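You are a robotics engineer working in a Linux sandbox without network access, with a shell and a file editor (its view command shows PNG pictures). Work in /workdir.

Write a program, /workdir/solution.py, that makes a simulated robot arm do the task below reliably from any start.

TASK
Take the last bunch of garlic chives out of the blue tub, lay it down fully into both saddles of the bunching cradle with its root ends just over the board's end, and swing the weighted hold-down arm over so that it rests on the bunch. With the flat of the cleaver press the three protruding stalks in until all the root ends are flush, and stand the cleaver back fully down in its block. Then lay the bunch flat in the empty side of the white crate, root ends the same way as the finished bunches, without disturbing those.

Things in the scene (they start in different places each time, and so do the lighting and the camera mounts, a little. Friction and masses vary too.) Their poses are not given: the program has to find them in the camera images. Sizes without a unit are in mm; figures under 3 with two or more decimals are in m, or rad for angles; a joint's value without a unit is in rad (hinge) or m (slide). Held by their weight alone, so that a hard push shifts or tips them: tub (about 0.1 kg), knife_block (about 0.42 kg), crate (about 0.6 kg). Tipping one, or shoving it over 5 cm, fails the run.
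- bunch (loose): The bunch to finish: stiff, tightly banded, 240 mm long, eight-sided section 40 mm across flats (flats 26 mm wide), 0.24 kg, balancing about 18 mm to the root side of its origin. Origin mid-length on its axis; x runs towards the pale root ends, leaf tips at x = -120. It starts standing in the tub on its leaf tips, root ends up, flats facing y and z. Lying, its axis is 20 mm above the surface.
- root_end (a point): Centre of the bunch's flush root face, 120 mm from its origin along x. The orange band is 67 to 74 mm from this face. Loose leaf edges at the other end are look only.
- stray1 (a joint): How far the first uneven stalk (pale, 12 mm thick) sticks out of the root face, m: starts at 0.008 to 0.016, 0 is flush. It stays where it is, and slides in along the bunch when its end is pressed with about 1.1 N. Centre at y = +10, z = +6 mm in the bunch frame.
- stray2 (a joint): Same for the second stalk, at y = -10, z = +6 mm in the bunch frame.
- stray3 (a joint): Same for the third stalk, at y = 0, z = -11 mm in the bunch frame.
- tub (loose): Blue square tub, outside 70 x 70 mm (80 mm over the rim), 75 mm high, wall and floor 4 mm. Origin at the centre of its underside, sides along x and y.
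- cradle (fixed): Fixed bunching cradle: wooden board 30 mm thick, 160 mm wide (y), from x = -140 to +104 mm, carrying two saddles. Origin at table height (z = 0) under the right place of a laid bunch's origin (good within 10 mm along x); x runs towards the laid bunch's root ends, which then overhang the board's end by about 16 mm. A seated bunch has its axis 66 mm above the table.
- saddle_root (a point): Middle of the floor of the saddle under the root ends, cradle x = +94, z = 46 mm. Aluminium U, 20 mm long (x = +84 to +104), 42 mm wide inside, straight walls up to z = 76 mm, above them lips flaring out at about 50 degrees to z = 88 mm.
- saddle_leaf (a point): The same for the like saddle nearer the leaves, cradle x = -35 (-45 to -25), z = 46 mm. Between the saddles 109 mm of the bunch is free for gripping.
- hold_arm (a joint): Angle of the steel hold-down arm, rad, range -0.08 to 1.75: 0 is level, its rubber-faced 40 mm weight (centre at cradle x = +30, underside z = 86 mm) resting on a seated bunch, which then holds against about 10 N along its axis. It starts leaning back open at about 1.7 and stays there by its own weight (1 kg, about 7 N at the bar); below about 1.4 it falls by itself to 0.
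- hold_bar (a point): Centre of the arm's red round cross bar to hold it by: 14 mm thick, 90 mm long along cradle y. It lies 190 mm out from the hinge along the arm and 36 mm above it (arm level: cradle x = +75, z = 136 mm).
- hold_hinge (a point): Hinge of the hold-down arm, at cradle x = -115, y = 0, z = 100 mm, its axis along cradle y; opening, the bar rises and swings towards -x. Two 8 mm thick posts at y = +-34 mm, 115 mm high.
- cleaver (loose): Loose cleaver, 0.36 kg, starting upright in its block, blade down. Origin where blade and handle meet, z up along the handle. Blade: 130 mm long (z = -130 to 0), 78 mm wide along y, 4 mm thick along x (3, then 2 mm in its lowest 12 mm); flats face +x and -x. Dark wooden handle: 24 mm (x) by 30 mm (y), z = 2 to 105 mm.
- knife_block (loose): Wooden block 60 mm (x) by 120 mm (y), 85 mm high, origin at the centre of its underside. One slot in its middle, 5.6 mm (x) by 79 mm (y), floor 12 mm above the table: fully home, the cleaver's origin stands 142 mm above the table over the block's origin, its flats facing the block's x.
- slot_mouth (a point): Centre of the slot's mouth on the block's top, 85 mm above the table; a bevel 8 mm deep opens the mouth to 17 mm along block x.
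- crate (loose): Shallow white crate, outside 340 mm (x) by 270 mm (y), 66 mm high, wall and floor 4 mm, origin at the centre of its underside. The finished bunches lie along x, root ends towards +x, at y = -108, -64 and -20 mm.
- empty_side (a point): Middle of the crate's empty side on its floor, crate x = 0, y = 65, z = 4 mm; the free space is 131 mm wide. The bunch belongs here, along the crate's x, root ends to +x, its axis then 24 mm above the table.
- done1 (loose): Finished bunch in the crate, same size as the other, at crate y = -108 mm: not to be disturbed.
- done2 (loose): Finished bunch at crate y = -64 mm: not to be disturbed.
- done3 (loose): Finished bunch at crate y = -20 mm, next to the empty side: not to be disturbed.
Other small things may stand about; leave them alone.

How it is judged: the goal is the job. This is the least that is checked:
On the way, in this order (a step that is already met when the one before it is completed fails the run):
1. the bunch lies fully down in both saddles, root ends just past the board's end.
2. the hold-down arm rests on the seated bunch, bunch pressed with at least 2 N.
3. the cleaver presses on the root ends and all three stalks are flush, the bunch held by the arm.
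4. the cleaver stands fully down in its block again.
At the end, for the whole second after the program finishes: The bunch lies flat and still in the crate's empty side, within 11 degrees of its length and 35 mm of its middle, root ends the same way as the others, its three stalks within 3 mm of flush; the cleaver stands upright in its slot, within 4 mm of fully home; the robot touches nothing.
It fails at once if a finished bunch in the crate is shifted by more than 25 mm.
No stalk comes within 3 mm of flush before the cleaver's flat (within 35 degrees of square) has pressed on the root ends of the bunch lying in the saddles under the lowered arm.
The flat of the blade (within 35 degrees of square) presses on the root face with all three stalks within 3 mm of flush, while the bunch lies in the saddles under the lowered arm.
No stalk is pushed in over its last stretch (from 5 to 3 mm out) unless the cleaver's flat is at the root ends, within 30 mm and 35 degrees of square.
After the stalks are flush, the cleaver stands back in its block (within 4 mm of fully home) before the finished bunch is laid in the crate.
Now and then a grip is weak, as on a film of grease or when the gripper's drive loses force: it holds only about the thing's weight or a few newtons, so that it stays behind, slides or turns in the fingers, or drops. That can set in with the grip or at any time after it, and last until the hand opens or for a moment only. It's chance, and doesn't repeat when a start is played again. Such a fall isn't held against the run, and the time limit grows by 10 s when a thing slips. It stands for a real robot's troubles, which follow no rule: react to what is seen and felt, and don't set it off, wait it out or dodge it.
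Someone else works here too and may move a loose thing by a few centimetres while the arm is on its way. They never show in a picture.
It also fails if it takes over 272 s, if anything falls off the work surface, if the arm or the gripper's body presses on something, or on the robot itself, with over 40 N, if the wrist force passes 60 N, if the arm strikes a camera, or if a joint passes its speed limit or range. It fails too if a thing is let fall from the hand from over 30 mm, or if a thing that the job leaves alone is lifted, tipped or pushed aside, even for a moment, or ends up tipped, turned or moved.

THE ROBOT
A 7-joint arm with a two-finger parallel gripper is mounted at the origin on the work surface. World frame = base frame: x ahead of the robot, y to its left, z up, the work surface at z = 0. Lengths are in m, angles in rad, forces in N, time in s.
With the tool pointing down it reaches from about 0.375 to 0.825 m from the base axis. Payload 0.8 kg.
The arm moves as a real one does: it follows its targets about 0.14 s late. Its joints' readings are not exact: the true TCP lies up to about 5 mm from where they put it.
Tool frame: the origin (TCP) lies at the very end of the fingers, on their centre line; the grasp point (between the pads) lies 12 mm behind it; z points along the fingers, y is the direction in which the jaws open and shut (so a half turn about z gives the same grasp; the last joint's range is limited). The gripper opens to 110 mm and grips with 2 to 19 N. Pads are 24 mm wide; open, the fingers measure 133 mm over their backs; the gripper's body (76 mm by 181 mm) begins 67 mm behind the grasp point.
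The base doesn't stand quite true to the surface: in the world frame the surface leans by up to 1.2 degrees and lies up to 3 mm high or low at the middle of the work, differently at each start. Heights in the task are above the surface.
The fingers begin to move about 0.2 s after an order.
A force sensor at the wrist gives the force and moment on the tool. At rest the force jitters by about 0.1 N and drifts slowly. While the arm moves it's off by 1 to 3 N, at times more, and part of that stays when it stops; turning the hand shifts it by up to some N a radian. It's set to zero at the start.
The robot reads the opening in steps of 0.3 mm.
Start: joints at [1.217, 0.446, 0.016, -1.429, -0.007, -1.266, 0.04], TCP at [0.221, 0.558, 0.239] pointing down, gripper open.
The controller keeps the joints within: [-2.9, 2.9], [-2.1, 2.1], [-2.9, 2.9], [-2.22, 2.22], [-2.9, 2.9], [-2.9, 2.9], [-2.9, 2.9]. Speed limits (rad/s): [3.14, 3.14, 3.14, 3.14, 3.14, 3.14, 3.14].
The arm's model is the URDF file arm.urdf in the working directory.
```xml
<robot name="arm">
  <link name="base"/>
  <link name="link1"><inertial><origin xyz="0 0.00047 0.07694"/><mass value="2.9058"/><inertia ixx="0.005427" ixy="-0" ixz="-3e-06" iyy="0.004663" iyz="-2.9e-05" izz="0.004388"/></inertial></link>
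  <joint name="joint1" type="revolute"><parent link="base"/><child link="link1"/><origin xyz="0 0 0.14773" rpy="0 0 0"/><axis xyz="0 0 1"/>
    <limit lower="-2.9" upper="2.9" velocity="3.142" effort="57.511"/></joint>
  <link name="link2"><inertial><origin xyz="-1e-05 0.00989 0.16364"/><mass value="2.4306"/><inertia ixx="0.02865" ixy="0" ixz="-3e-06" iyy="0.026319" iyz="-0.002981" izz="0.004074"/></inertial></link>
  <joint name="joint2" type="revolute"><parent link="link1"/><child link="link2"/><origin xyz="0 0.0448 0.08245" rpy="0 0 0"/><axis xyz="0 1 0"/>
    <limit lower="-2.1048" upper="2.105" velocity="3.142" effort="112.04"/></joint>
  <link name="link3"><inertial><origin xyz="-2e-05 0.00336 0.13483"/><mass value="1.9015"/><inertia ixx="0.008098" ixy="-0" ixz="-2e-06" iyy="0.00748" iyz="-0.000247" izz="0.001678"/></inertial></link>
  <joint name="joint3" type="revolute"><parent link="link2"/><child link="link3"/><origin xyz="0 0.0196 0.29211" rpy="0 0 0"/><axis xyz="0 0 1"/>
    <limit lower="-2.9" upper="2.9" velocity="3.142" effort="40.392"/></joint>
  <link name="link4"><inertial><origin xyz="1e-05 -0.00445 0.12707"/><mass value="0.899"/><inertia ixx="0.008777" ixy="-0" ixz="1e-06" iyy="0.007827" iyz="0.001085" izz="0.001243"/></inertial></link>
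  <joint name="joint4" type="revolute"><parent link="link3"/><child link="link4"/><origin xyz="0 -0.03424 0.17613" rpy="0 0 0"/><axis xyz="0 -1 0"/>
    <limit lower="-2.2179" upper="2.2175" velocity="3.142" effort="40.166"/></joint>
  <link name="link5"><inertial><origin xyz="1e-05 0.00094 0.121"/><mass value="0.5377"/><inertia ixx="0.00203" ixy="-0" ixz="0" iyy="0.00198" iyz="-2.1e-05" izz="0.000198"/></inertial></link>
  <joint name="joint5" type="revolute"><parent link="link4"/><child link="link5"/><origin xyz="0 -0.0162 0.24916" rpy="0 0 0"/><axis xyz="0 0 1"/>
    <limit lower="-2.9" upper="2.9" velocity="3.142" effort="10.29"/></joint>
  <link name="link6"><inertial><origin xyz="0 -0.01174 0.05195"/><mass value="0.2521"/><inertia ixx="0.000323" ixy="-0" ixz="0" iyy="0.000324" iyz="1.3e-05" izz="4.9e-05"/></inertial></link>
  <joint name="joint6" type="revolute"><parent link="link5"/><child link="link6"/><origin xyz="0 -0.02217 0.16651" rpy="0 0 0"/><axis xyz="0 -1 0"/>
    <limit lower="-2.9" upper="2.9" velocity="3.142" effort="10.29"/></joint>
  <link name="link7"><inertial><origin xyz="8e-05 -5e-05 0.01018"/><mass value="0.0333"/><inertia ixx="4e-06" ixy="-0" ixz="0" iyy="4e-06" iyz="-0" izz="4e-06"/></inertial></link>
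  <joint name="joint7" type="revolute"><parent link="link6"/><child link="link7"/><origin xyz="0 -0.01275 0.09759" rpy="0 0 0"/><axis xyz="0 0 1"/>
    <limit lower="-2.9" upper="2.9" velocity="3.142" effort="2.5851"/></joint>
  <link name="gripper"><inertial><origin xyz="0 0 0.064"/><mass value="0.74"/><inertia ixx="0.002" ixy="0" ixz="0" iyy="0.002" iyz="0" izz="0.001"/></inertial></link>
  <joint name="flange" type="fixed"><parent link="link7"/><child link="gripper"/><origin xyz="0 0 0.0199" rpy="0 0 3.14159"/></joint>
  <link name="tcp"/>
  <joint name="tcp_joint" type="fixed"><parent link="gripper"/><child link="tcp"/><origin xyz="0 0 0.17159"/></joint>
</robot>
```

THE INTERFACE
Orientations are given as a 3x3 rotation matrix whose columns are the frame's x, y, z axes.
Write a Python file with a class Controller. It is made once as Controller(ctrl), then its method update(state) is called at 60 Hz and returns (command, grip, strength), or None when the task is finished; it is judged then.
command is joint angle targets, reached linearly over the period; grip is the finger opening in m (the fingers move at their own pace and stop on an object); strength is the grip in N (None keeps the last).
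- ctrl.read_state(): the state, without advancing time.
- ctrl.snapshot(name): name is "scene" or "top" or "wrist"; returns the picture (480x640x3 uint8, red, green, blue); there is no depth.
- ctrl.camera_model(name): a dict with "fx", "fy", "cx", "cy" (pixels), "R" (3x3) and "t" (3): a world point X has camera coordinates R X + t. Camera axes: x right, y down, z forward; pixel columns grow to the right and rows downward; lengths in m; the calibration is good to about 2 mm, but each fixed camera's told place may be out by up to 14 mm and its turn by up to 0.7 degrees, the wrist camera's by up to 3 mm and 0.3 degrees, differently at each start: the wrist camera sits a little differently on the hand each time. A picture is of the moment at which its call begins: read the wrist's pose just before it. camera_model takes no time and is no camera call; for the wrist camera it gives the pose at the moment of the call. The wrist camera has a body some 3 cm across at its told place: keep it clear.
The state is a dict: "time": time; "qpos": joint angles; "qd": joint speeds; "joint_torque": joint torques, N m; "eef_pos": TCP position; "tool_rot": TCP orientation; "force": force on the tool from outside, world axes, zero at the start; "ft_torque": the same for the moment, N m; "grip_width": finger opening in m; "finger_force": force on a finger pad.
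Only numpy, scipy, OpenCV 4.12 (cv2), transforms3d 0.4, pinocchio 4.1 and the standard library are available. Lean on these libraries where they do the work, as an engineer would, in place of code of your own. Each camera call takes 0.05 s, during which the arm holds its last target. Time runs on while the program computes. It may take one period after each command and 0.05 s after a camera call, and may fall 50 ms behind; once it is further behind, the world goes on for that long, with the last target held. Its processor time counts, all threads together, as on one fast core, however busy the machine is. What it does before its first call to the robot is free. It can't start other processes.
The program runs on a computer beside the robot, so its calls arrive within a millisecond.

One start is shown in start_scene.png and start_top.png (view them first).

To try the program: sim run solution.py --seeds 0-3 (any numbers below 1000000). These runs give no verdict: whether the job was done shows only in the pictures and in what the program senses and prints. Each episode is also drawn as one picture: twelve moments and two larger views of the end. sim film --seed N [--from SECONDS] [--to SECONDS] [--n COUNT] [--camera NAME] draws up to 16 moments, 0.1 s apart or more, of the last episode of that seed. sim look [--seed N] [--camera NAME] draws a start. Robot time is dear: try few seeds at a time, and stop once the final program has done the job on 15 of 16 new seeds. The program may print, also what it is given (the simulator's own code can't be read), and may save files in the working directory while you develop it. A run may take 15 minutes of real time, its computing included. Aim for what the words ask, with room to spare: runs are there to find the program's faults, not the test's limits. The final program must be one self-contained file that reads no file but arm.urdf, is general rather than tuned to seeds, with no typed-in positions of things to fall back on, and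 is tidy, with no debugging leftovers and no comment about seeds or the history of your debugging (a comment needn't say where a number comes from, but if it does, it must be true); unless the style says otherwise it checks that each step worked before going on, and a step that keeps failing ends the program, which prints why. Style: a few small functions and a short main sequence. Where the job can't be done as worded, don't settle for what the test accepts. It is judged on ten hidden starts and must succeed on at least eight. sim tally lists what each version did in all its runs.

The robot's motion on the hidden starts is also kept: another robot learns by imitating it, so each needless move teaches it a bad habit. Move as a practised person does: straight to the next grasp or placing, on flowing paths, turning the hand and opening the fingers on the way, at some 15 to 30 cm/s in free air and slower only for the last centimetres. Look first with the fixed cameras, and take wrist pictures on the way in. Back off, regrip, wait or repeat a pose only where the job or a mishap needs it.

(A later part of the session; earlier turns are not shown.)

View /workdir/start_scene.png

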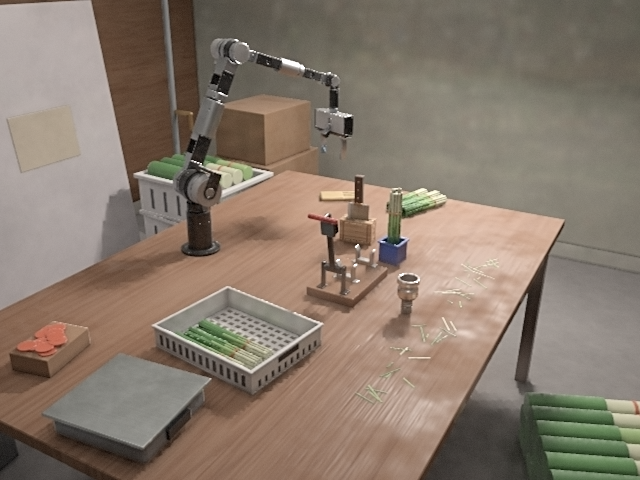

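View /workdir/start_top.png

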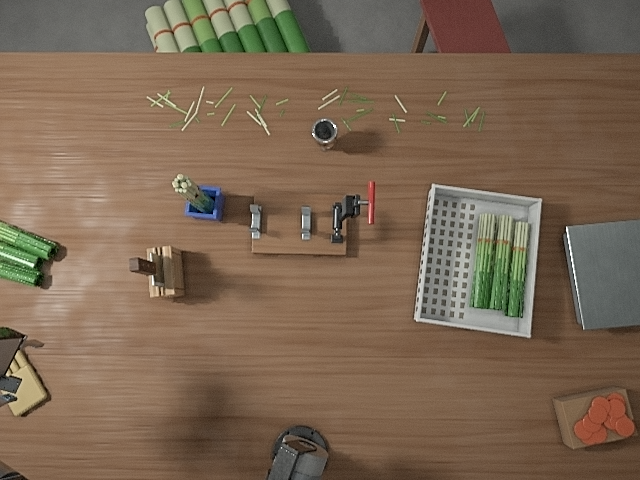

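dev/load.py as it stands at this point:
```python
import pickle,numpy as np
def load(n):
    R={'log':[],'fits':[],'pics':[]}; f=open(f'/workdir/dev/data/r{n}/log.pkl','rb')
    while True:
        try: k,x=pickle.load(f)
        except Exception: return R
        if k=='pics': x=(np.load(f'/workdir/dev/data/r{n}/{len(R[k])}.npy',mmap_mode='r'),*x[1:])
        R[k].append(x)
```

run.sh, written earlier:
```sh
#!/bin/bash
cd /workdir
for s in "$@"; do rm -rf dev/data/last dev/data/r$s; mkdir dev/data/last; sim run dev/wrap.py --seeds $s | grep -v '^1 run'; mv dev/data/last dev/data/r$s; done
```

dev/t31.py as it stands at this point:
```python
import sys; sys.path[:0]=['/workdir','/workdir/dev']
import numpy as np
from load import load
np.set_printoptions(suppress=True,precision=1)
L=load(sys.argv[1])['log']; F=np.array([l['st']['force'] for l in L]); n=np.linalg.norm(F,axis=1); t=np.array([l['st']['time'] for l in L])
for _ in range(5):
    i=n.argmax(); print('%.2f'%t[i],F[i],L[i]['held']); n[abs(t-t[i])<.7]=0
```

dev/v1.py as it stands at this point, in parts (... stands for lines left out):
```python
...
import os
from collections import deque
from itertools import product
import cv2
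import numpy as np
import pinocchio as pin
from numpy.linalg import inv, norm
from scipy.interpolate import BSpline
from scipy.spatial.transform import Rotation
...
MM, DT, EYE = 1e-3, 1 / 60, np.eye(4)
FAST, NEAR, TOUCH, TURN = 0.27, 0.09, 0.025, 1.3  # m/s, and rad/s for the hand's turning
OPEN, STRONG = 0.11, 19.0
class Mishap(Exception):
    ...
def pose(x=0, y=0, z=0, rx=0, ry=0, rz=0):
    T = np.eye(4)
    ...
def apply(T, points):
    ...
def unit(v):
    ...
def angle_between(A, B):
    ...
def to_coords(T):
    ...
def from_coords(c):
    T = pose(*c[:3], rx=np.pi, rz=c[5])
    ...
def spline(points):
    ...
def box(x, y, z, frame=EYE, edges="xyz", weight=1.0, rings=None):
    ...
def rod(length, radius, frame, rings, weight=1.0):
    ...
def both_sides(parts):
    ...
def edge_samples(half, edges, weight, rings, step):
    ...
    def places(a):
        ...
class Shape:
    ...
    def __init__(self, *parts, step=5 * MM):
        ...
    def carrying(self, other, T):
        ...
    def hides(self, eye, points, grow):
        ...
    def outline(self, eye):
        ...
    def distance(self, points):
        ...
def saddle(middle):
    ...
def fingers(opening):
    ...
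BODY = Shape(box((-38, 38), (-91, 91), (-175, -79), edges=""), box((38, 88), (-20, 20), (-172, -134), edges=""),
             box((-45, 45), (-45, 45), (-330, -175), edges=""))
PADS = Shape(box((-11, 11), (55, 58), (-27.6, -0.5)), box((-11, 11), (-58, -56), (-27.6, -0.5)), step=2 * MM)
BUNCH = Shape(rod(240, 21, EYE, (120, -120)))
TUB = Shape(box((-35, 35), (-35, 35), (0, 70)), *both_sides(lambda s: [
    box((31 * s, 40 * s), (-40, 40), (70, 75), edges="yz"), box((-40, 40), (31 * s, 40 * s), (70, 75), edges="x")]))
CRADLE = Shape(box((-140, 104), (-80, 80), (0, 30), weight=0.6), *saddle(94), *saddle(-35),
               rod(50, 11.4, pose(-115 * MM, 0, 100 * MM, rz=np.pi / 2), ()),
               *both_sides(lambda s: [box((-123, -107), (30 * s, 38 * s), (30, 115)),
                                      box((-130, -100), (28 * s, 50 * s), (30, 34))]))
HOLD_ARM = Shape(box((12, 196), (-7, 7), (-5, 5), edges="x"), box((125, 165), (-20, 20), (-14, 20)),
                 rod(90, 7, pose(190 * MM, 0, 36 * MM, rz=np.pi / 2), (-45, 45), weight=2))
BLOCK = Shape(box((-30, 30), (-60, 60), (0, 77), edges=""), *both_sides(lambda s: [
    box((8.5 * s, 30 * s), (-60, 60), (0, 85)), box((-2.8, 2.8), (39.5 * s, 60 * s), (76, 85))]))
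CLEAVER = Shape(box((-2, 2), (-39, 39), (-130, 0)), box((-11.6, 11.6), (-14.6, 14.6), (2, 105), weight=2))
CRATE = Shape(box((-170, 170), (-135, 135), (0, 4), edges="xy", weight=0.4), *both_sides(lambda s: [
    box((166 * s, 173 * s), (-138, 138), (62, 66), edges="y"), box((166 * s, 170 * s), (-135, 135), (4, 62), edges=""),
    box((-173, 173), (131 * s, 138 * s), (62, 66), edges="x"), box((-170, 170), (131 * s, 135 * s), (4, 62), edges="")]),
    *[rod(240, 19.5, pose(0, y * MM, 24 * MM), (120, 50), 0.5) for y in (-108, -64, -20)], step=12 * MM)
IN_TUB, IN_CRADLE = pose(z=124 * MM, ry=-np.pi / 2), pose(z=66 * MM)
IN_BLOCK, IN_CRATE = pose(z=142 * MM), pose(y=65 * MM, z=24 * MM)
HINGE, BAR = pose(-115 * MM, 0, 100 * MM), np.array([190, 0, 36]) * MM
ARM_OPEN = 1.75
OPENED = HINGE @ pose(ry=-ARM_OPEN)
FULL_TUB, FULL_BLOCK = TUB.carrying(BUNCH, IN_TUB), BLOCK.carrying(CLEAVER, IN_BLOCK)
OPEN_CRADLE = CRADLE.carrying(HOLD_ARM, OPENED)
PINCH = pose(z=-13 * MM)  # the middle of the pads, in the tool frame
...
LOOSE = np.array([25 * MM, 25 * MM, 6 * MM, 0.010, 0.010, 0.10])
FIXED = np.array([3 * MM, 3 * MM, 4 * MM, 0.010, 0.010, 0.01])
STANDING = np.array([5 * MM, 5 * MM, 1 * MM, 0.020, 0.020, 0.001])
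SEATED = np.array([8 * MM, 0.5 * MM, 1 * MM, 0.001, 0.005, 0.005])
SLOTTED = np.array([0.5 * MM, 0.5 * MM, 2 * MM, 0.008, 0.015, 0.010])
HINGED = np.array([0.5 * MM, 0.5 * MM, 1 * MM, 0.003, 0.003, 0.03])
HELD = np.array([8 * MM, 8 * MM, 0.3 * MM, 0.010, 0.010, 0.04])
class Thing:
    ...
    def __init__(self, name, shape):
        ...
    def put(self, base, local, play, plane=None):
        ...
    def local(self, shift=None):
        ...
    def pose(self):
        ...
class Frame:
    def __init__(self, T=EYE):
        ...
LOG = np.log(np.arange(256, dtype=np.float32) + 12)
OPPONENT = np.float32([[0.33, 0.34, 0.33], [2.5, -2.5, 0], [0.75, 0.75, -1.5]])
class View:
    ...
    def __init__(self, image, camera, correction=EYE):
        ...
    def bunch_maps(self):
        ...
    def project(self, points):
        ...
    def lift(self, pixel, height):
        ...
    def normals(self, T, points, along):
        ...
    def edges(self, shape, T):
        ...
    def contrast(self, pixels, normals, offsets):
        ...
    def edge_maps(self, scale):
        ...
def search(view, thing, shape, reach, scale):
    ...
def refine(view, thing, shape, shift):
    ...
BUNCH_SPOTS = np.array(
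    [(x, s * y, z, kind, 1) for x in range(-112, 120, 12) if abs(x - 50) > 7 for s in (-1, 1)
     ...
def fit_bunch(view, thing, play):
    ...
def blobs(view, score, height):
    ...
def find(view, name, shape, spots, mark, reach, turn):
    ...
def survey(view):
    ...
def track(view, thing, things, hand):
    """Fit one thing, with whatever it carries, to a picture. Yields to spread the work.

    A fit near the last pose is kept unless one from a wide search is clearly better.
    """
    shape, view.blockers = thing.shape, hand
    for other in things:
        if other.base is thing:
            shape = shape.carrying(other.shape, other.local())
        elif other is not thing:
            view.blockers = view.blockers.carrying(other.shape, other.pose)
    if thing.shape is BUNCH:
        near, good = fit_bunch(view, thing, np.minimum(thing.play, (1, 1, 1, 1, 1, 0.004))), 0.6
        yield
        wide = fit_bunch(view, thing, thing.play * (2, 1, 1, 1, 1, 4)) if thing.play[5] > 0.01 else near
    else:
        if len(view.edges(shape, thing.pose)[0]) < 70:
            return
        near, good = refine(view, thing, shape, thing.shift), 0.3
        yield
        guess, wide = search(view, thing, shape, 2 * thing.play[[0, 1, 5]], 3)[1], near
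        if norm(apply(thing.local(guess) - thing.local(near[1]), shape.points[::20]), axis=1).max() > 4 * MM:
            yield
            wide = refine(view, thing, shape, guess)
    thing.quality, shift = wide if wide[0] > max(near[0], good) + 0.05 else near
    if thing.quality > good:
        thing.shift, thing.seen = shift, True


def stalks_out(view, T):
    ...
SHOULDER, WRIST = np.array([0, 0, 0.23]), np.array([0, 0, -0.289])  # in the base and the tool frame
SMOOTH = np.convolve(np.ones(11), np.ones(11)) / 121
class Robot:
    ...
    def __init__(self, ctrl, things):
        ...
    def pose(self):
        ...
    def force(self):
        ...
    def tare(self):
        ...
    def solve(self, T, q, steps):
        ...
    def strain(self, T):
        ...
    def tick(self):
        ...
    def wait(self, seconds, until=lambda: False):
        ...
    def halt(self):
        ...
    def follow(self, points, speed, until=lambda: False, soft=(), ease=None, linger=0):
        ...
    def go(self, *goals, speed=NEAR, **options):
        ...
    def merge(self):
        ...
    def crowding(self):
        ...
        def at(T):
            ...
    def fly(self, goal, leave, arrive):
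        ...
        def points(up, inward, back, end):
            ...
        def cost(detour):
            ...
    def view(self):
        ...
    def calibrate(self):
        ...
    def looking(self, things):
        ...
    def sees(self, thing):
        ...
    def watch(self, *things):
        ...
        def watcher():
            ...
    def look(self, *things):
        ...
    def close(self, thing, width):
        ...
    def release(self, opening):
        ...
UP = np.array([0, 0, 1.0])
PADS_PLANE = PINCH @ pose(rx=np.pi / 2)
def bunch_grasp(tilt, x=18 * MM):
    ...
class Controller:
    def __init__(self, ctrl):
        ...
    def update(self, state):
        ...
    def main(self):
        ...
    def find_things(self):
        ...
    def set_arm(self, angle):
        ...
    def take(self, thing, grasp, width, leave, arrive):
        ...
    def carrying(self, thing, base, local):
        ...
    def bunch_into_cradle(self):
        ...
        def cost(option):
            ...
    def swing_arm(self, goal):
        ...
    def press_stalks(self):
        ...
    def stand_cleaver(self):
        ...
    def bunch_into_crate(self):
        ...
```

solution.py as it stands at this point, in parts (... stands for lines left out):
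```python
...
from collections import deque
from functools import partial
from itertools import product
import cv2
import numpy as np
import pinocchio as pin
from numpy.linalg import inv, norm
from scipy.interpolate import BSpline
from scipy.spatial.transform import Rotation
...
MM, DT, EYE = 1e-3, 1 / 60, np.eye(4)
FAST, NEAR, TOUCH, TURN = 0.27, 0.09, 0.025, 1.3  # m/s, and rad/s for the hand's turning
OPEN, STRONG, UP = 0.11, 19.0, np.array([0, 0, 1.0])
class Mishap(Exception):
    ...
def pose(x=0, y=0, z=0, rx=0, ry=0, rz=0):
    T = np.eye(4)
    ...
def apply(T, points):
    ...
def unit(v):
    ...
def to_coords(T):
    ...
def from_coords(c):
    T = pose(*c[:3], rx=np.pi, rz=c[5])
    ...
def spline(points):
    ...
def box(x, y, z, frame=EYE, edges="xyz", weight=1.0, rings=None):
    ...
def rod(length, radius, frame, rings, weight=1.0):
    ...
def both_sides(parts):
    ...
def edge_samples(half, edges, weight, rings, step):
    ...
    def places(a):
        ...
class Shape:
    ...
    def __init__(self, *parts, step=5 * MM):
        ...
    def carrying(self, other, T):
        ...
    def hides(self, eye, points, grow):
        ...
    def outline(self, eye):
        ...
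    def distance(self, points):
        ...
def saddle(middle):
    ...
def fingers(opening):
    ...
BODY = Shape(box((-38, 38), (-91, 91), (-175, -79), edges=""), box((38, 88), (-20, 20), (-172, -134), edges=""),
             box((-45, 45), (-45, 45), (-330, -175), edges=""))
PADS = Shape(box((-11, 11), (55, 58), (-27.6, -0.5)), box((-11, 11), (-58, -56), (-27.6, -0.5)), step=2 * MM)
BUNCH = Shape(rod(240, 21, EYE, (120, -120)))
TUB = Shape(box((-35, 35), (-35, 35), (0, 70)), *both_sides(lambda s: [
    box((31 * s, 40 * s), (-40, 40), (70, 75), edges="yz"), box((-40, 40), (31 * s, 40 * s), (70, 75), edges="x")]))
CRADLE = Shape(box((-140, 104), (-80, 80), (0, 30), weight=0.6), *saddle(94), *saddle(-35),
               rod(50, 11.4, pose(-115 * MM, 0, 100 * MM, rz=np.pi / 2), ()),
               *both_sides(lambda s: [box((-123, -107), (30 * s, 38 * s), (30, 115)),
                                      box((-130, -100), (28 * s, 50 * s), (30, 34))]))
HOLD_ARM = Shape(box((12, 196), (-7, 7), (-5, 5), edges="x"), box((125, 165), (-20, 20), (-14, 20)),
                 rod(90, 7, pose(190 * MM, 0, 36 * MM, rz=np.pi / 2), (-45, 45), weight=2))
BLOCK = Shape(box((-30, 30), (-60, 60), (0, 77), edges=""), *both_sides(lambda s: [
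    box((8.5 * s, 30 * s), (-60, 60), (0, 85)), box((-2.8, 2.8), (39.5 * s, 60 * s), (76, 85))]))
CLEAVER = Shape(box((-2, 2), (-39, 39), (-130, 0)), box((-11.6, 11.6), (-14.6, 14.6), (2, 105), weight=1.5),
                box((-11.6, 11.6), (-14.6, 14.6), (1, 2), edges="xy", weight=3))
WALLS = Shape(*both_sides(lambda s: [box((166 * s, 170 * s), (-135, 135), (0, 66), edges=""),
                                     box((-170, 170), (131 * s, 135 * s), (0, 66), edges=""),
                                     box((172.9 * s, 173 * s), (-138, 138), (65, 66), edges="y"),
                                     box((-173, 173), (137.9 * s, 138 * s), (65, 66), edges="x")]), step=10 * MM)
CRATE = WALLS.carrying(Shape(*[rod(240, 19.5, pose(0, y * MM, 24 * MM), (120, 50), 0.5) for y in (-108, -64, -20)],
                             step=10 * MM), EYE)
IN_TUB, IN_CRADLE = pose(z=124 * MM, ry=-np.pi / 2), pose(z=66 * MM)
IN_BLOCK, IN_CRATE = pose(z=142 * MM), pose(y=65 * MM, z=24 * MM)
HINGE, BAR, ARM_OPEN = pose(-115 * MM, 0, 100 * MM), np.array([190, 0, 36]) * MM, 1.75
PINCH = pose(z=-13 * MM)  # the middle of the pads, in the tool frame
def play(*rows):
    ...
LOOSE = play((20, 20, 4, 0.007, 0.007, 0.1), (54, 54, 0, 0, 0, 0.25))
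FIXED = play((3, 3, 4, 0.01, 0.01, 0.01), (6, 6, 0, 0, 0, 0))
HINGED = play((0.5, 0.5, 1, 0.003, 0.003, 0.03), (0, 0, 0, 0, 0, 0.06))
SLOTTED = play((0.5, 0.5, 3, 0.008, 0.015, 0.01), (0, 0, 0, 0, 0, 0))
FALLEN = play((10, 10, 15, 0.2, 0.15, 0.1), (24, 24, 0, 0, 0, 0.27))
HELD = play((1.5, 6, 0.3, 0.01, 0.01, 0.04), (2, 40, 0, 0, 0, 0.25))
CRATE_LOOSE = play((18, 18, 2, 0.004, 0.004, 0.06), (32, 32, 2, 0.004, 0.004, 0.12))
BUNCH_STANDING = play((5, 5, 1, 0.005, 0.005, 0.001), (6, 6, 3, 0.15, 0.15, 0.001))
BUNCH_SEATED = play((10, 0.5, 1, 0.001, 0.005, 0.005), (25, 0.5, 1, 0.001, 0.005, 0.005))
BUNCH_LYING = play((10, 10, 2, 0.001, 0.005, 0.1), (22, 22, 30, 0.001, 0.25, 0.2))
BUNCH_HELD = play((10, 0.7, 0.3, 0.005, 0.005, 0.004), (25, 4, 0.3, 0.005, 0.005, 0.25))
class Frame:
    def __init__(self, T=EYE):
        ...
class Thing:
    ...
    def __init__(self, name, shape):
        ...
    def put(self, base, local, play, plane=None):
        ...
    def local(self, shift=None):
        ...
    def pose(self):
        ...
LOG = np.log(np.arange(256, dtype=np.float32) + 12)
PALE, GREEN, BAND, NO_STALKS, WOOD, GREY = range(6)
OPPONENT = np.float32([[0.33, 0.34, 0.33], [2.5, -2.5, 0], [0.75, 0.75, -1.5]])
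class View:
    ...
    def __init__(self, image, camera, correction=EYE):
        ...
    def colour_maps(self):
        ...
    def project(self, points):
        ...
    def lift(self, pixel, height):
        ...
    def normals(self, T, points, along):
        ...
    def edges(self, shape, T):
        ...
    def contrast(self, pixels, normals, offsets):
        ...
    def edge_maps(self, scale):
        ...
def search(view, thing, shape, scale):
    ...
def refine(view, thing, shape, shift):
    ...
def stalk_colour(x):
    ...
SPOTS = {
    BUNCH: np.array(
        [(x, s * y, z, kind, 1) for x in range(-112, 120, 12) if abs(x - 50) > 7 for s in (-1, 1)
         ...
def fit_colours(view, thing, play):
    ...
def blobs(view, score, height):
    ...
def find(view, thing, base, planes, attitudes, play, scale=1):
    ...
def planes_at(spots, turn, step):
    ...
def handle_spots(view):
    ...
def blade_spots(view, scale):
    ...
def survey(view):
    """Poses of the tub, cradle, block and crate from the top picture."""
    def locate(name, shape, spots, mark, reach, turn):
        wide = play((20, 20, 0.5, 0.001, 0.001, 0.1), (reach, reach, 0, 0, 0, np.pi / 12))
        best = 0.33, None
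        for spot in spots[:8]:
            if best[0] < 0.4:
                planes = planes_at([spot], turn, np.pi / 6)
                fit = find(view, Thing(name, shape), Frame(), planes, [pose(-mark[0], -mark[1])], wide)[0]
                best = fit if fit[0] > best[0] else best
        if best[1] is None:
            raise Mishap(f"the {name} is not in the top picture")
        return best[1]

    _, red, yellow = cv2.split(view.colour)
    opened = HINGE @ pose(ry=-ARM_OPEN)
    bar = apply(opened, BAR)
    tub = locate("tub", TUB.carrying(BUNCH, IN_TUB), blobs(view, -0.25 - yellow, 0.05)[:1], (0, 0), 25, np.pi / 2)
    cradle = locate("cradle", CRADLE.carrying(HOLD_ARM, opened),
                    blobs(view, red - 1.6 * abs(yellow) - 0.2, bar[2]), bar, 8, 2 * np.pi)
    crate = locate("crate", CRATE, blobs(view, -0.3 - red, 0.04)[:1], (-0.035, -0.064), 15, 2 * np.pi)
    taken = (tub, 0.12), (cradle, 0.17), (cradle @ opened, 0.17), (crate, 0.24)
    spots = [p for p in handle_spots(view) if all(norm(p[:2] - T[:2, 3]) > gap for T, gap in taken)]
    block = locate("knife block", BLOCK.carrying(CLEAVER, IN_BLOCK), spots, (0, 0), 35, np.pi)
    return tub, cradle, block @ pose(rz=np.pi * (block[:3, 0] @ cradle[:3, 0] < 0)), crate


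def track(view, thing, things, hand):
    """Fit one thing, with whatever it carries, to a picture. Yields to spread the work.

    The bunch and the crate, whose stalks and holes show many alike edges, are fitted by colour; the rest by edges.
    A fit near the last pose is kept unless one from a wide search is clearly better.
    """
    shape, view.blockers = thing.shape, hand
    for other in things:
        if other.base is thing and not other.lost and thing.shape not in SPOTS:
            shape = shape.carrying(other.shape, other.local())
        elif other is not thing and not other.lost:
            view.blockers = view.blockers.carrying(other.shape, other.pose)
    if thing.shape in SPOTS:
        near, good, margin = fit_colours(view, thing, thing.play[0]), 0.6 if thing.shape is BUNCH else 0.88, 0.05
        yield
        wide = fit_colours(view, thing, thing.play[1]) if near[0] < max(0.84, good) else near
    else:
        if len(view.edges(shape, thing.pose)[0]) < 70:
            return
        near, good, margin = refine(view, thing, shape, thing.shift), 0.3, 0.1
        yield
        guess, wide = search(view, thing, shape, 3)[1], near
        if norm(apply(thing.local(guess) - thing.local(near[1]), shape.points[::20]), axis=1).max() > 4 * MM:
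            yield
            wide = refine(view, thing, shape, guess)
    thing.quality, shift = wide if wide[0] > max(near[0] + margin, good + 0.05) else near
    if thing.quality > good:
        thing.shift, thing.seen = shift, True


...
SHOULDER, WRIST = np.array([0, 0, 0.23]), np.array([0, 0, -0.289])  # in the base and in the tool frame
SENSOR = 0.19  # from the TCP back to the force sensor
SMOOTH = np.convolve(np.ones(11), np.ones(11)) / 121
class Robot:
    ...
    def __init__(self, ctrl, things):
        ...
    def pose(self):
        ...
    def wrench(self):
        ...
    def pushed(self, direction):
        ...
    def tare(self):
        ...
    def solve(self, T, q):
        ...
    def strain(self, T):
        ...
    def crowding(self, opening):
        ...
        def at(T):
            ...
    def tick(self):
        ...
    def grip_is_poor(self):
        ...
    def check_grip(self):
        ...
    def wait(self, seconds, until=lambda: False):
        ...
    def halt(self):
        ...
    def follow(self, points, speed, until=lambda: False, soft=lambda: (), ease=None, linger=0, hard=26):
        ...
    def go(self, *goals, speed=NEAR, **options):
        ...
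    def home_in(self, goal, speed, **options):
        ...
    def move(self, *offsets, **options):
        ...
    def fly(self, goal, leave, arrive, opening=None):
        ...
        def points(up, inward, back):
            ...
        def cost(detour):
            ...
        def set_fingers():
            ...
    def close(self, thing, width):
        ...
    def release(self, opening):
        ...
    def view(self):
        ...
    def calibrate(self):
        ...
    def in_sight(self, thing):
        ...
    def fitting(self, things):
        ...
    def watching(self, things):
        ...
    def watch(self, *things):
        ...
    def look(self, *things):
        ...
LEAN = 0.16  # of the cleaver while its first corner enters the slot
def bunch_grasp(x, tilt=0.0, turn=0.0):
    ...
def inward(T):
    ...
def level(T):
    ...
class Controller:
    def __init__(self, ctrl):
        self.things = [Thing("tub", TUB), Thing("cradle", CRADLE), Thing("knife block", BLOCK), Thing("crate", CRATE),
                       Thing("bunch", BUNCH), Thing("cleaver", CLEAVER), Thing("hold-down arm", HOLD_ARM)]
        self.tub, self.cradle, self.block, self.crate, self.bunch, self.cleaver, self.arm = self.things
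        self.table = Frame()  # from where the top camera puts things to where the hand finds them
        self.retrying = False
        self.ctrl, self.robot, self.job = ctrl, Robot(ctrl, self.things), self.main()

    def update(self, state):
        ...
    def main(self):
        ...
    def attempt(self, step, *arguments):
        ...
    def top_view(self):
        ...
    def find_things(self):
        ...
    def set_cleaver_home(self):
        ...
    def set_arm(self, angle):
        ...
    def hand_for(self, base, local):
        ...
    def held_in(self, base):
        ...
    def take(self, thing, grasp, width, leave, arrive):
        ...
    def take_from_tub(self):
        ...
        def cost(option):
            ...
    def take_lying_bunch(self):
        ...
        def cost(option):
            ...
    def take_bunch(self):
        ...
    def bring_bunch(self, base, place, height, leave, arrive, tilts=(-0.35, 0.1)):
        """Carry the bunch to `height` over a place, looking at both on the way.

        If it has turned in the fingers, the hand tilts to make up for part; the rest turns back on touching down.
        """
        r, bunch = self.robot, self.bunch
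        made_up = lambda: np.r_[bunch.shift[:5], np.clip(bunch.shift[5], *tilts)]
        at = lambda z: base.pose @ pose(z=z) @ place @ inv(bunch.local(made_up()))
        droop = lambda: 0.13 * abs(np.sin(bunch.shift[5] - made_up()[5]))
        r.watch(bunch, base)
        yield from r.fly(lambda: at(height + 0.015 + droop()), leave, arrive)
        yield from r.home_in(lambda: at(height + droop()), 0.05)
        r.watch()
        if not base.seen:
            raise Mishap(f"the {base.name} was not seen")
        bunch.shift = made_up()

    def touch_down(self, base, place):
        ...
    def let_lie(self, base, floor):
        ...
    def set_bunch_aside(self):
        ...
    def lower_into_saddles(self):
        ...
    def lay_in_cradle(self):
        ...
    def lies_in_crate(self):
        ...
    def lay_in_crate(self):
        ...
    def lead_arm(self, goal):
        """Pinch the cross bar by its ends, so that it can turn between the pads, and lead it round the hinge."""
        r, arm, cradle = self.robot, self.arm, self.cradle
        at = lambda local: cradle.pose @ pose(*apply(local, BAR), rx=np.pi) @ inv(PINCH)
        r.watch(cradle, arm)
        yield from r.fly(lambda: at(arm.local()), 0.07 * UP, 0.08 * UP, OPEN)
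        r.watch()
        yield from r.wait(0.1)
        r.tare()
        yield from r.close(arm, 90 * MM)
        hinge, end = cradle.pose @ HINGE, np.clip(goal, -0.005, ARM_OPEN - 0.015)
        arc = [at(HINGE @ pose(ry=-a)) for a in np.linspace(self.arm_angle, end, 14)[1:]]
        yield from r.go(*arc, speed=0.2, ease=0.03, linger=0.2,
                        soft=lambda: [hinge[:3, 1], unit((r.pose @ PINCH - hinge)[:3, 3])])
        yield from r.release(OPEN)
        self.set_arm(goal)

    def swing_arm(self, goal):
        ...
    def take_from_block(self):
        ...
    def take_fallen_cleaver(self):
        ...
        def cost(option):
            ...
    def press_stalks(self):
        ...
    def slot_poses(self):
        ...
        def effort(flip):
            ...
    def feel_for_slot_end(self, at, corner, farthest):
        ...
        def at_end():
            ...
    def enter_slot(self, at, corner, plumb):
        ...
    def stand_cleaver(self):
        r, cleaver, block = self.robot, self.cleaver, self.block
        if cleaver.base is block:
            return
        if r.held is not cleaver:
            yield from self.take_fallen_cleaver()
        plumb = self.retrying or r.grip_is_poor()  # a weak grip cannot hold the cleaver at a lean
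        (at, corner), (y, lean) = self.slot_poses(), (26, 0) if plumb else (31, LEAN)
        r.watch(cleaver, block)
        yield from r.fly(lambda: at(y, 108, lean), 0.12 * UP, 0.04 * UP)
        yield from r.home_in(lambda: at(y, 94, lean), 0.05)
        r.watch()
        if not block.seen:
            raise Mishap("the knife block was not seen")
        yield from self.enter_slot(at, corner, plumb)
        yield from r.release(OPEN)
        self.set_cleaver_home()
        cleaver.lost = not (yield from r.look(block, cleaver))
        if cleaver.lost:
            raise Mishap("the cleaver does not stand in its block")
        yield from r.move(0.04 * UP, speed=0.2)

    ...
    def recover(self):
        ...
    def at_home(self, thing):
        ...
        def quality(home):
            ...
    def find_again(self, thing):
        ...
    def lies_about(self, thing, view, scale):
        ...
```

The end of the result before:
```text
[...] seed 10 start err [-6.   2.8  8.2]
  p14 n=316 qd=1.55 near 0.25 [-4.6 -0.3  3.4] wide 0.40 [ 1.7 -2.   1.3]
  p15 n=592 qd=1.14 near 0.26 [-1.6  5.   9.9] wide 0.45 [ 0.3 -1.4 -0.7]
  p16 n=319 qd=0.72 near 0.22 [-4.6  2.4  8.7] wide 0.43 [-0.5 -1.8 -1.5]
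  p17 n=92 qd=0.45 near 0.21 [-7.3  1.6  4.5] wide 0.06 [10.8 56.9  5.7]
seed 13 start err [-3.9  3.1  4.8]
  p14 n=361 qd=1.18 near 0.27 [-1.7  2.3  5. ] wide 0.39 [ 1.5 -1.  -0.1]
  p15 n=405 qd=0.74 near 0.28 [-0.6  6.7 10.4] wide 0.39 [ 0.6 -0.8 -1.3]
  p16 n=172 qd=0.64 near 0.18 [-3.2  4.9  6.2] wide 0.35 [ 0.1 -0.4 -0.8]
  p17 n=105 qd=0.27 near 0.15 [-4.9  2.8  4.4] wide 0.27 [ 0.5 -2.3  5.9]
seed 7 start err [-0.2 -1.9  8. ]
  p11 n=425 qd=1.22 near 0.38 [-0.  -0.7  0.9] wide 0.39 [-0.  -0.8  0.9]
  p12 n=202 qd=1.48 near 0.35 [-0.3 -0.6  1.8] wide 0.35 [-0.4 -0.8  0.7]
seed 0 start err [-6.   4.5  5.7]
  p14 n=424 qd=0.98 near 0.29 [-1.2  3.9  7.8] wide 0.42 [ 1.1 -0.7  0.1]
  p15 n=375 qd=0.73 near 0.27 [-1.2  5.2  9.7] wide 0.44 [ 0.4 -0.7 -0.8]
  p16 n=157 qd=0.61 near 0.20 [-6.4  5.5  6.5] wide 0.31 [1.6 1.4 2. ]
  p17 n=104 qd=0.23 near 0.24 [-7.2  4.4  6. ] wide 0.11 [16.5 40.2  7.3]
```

```bash
cd /workdir && cat > dev/t33.py <<'EOF'
import sys; sys.path[:0]=['/workdir','/workdir/dev']
import numpy as np,solution as S
from numpy.linalg import inv,norm
from load import load
np.set_printoptions(suppress=True,linewidth=200,precision=1)
tot={}
for n in sys.argv[1:]:
    R=load(n)
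    tc=[l['st']['time'] for l in R['log'] if l['held']=='cleaver']
    if not tc: continue
    for name in ('knife block','tub','cleaver'):
        F=[f for f in R['fits'] if f['name']==name and f['q']>=0]
        if name=='cleaver': F=[f for f in F if tc[0]<f['t']<tc[-1] and f['base']=='']
        if not F: continue
        truth=np.median([f['pose'] for f in sorted(F,key=lambda f:-f['q'])[:5]],0)
        for f in F:
            im,cam,ar,t=R['pics'][f['pic']]; v=S.View(np.array(im),cam,*ar); v.blockers=S.Shape(); v.blockers.into,v.blockers.half=f['blockers']
            shape={'tub':S.TUB.carrying(S.BUNCH,S.IN_TUB),'cleaver':S.CLEAVER,'knife block':S.BLOCK if tc[0]<f['t']<tc[-1] else S.BLOCK.carrying(S.CLEAVER,S.IN_BLOCK)}[name]
            th=S.Thing('c',shape); th.put(S.Frame(),f['before'],S.LOOSE); P=np.array([0,0,.08])
            if name=='cleaver':
                H=f['pose']@inv(f['local']); th.put(S.Frame(H),inv(H)@f['before'],S.HELD,S.PINCH@S.pose(rx=np.pi/2)); truth=H@np.median([g['local'] for g in F[:8]],0); P=np.array([0,0,-.13])
            err=lambda s:(S.apply(th.base.pose@th.local(s),P)-S.apply(truth,P))@truth[:3,:3]*1e3
            near=S.refine(v,th,shape,th.shift); g=S.search(v,th,shape,3)[1]
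            apart=lambda s:norm(S.apply(th.local(s)-th.local(near[1]),shape.points[::20]),axis=1).max()
            tot[name]=tot.get(name,0)+1
            if apart(g)<.004: continue
            wide=S.refine(v,th,shape,g)
            if apart(wide[1])<.015 and wide[0]>max(near[0]+.02,.31) and not wide[0]>max(near[0]+.1,.35):
                print(n,name,'p%d near %.2f'%(f['pic'],near[0]),err(near[1]),'wide %.2f'%wide[0],err(wide[1]))
print(tot)
EOF
python3 dev/t33.py 1002 2005 2000 1000 1 2 3 5 8 13 12 11
```

```text
1002 knife block p59 near 0.33 [ 2.5  0.6 -1.8] wide 0.37 [ 7.3  6.8 -1.8]
1002 cleaver p55 near 0.50 [ 0.1 -0.  -0.3] wide 0.54 [0.  5.3 0.3]
1000 knife block p44 near 0.45 [-1.8 -0.7 -0.5] wide 0.47 [-1.5 -3.8  0.2]
1 knife block p19 near 0.36 [ 1.6 -6.1 -2.6] wide 0.41 [ 1.1  2.7 -1. ]
2 knife block p35 near 0.54 [-1.2 -1.3  2.3] wide 0.57 [-1.2 -3.3  0.9]
5 knife block p34 near 0.50 [ 0.4 -1.8  0.8] wide 0.52 [ 0.4 -1.7  0.3]
13 knife block p27 near 0.34 [ 3.2 -2.3  1. ] wide 0.36 [ 2.1 -2.7 -2.3]
13 knife block p50 near 0.37 [0.1 1.6 0.4] wide 0.44 [-0.1  4.2  0.9]
12 knife block p42 near 0.24 [ 0.4  1.4 -0.2] wide 0.31 [-0.6  6.  -0.2]
{'knife block': 127, 'tub': 76, 'cleaver': 125}
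```

```bash
cd /workdir && python3 - <<'EOF'
s=open('solution.py').read()
def rep(old,new):
    global s
    assert s.count(old)==1,old
    s=s.replace(old,new)
rep('''        near, good, margin = refine(view, thing, shape, thing.shift), 0.3, 0.1
''','''        near, good = refine(view, thing, shape, thing.shift), 0.3
        margin = 0.02 if thing.shape is CRADLE else 0.1  # the others have look-alike edges side by side
''')
rep("max(near[0] + margin, good + 0.05)","max(near[0] + margin, good + margin / 2)")
rep('''        yield from r.go(*arc, speed=0.2, ease=0.03, linger=0.2,
''','''        landed = lambda: (r.pose @ PINCH - hinge)[2, 3] < 50 * MM and goal == 0 and r.pushed(UP) > 3
        yield from r.go(*arc, speed=0.2, ease=0.02, linger=0.2, until=landed,
''')
rep('''        r.watch()
        if not block.seen:
            raise Mishap("the knife block was not seen")
''','''        seen = block.seen
        if not ((yield from r.look(block)) or seen):
            raise Mishap("the knife block was not seen")
''')
rep('''        if not base.seen:
''','''        if not (base.seen or (yield from r.look(base))):
''')
open('solution.py','w').write(s)
EOF
awk 'length>120' solution.py
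echo '{"faults":[[3,5.0,60,3,true]],"stop":38}' > dev/cfg.json; dev/run.sh 1002; python3 dev/an.py 1002 fits 6 12 | grep -E 'cradle';  python3 dev/an.py 1002 fits 23.5 42 | grep -E 'knife|cleaver'; python3 dev/t31.py 1002; python3 dev/an.py 1002 plot 11 38
```

View /workdir/m.png

```text
seed 1002: ran (39.31 s, 0.84 s of it while the program computed)
  peaks (forces smoothed over 0.04 s; joint_speed as a share of its limit): {'wrist_N': 10.98, 'joint_speed': 0.58}
  printed:
    [5.1] lay_in_cradle: the grip on the bunch is weak
seed 1002 drawn, picture: /workdir/pics/film_70_1002.png
8.6 p14 cradle   q=0.31 [585.1  -9.6  -4.1   0.1   0.1  91.1] [-6.2  9.4 -4.  -0.1  0.1  2.7]
8.9 p15 cradle   q=0.32 [583.6 -10.2  -5.6   0.   -0.1  89.2] [-7.7  8.8 -5.5  0.1  0.   0.7]
9.2 p16 cradle   q=0.32 [582.4  -5.9  -3.   -0.1   0.2  88.7] [-9.  13.1 -2.9 -0.2 -0.1  0.3]
25.6 p39 cleaver  q=0.53 [584.3 120.7 138.5   0.9  -0.2  88.6] [-0.3 -0.1  0.   0.3 -0.   0.7]
25.7 p39 knife bl q=0.31 [431.3 350.   -5.   -0.1   0.2  82. ] [ 3.2 -4.5 -0.7  0.   0.1 -3.4]
25.9 p40 cleaver  q=0.53 [582.7 127.8 145.7   1.3   0.1  88.5] [-0.4  0.  -0.   0.1  0.   0.7]
26.0 p40 knife bl q=0.27 [431.3 350.   -5.   -0.1   0.2  82. ] [ 3.2 -4.5 -0.7  0.   0.1 -3.4]
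26.3 p41 cleaver  q=0.53 [578.1 140.  210.7   1.5  -0.1  88.3] [-0.4 -0.1 -0.   0.1 -0.   0.8]
26.4 p41 knife bl q=0.26 [431.3 350.   -5.   -0.1   0.2  82. ] [ 3.2 -4.5 -0.7  0.   0.1 -3.4]
26.7 p42 cleaver  q=0.53 [538.9 203.  264.3   3.5  -0.2  86.4] [-0.3 -0.   0.   0.1 -0.1  0.7]
26.7 p42 knife bl q=0.25 [431.3 350.   -5.   -0.1   0.2  82. ] [ 3.2 -4.5 -0.7  0.   0.1 -3.4]
27.0 p43 cleaver  q=0.59 [482.2 290.3 273.1   6.7  -0.   83.8] [-0.5  0.1  0.   0.1 -0.1  0.7]
27.1 p43 knife bl q=0.18 [431.3 350.   -5.   -0.1   0.2  82. ] [ 3.2 -4.5 -0.7  0.   0.1 -3.4]
27.4 p44 cleaver  q=0.54 [448.5 348.1 254.3   8.   -0.3  82.4] [-0.3  0.7  0.   0.1 -0.1  0.3]
27.5 p44 knife bl q=0.41 [427.9 352.   -6.   -0.1   0.2  85. ] [-0.3 -2.6 -1.6  0.   0.  -0.5]
27.6 p45 knife bl q=0.44 [425.3 351.6  -6.2  -0.    0.2  85.1] [-2.8 -2.9 -1.8 -0.   0.1 -0.4]
30.9 p46 knife bl q=0.40 [428.  351.8  -6.   -0.1   0.   85.5] [-0.1 -2.7 -1.6  0.1  0.   0. ]
30.9 p46 cleaver  q=0.54 [429.5 351.7 134.2   0.7   0.1  85.3] [-0.1 -0.5 -1.8  0.7  0.  -0.2]
10.94 [-5.8  2.1 10.5] bunch
34.01 [-9.5  1.3  6.7] None
16.02 [ 8.1 -1.3 -7.6] hold-down arm
35.02 [-3.   5.1 -8.4] hold-down arm
35.77 [-5.3  7.2  0.5] hold-down arm
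```

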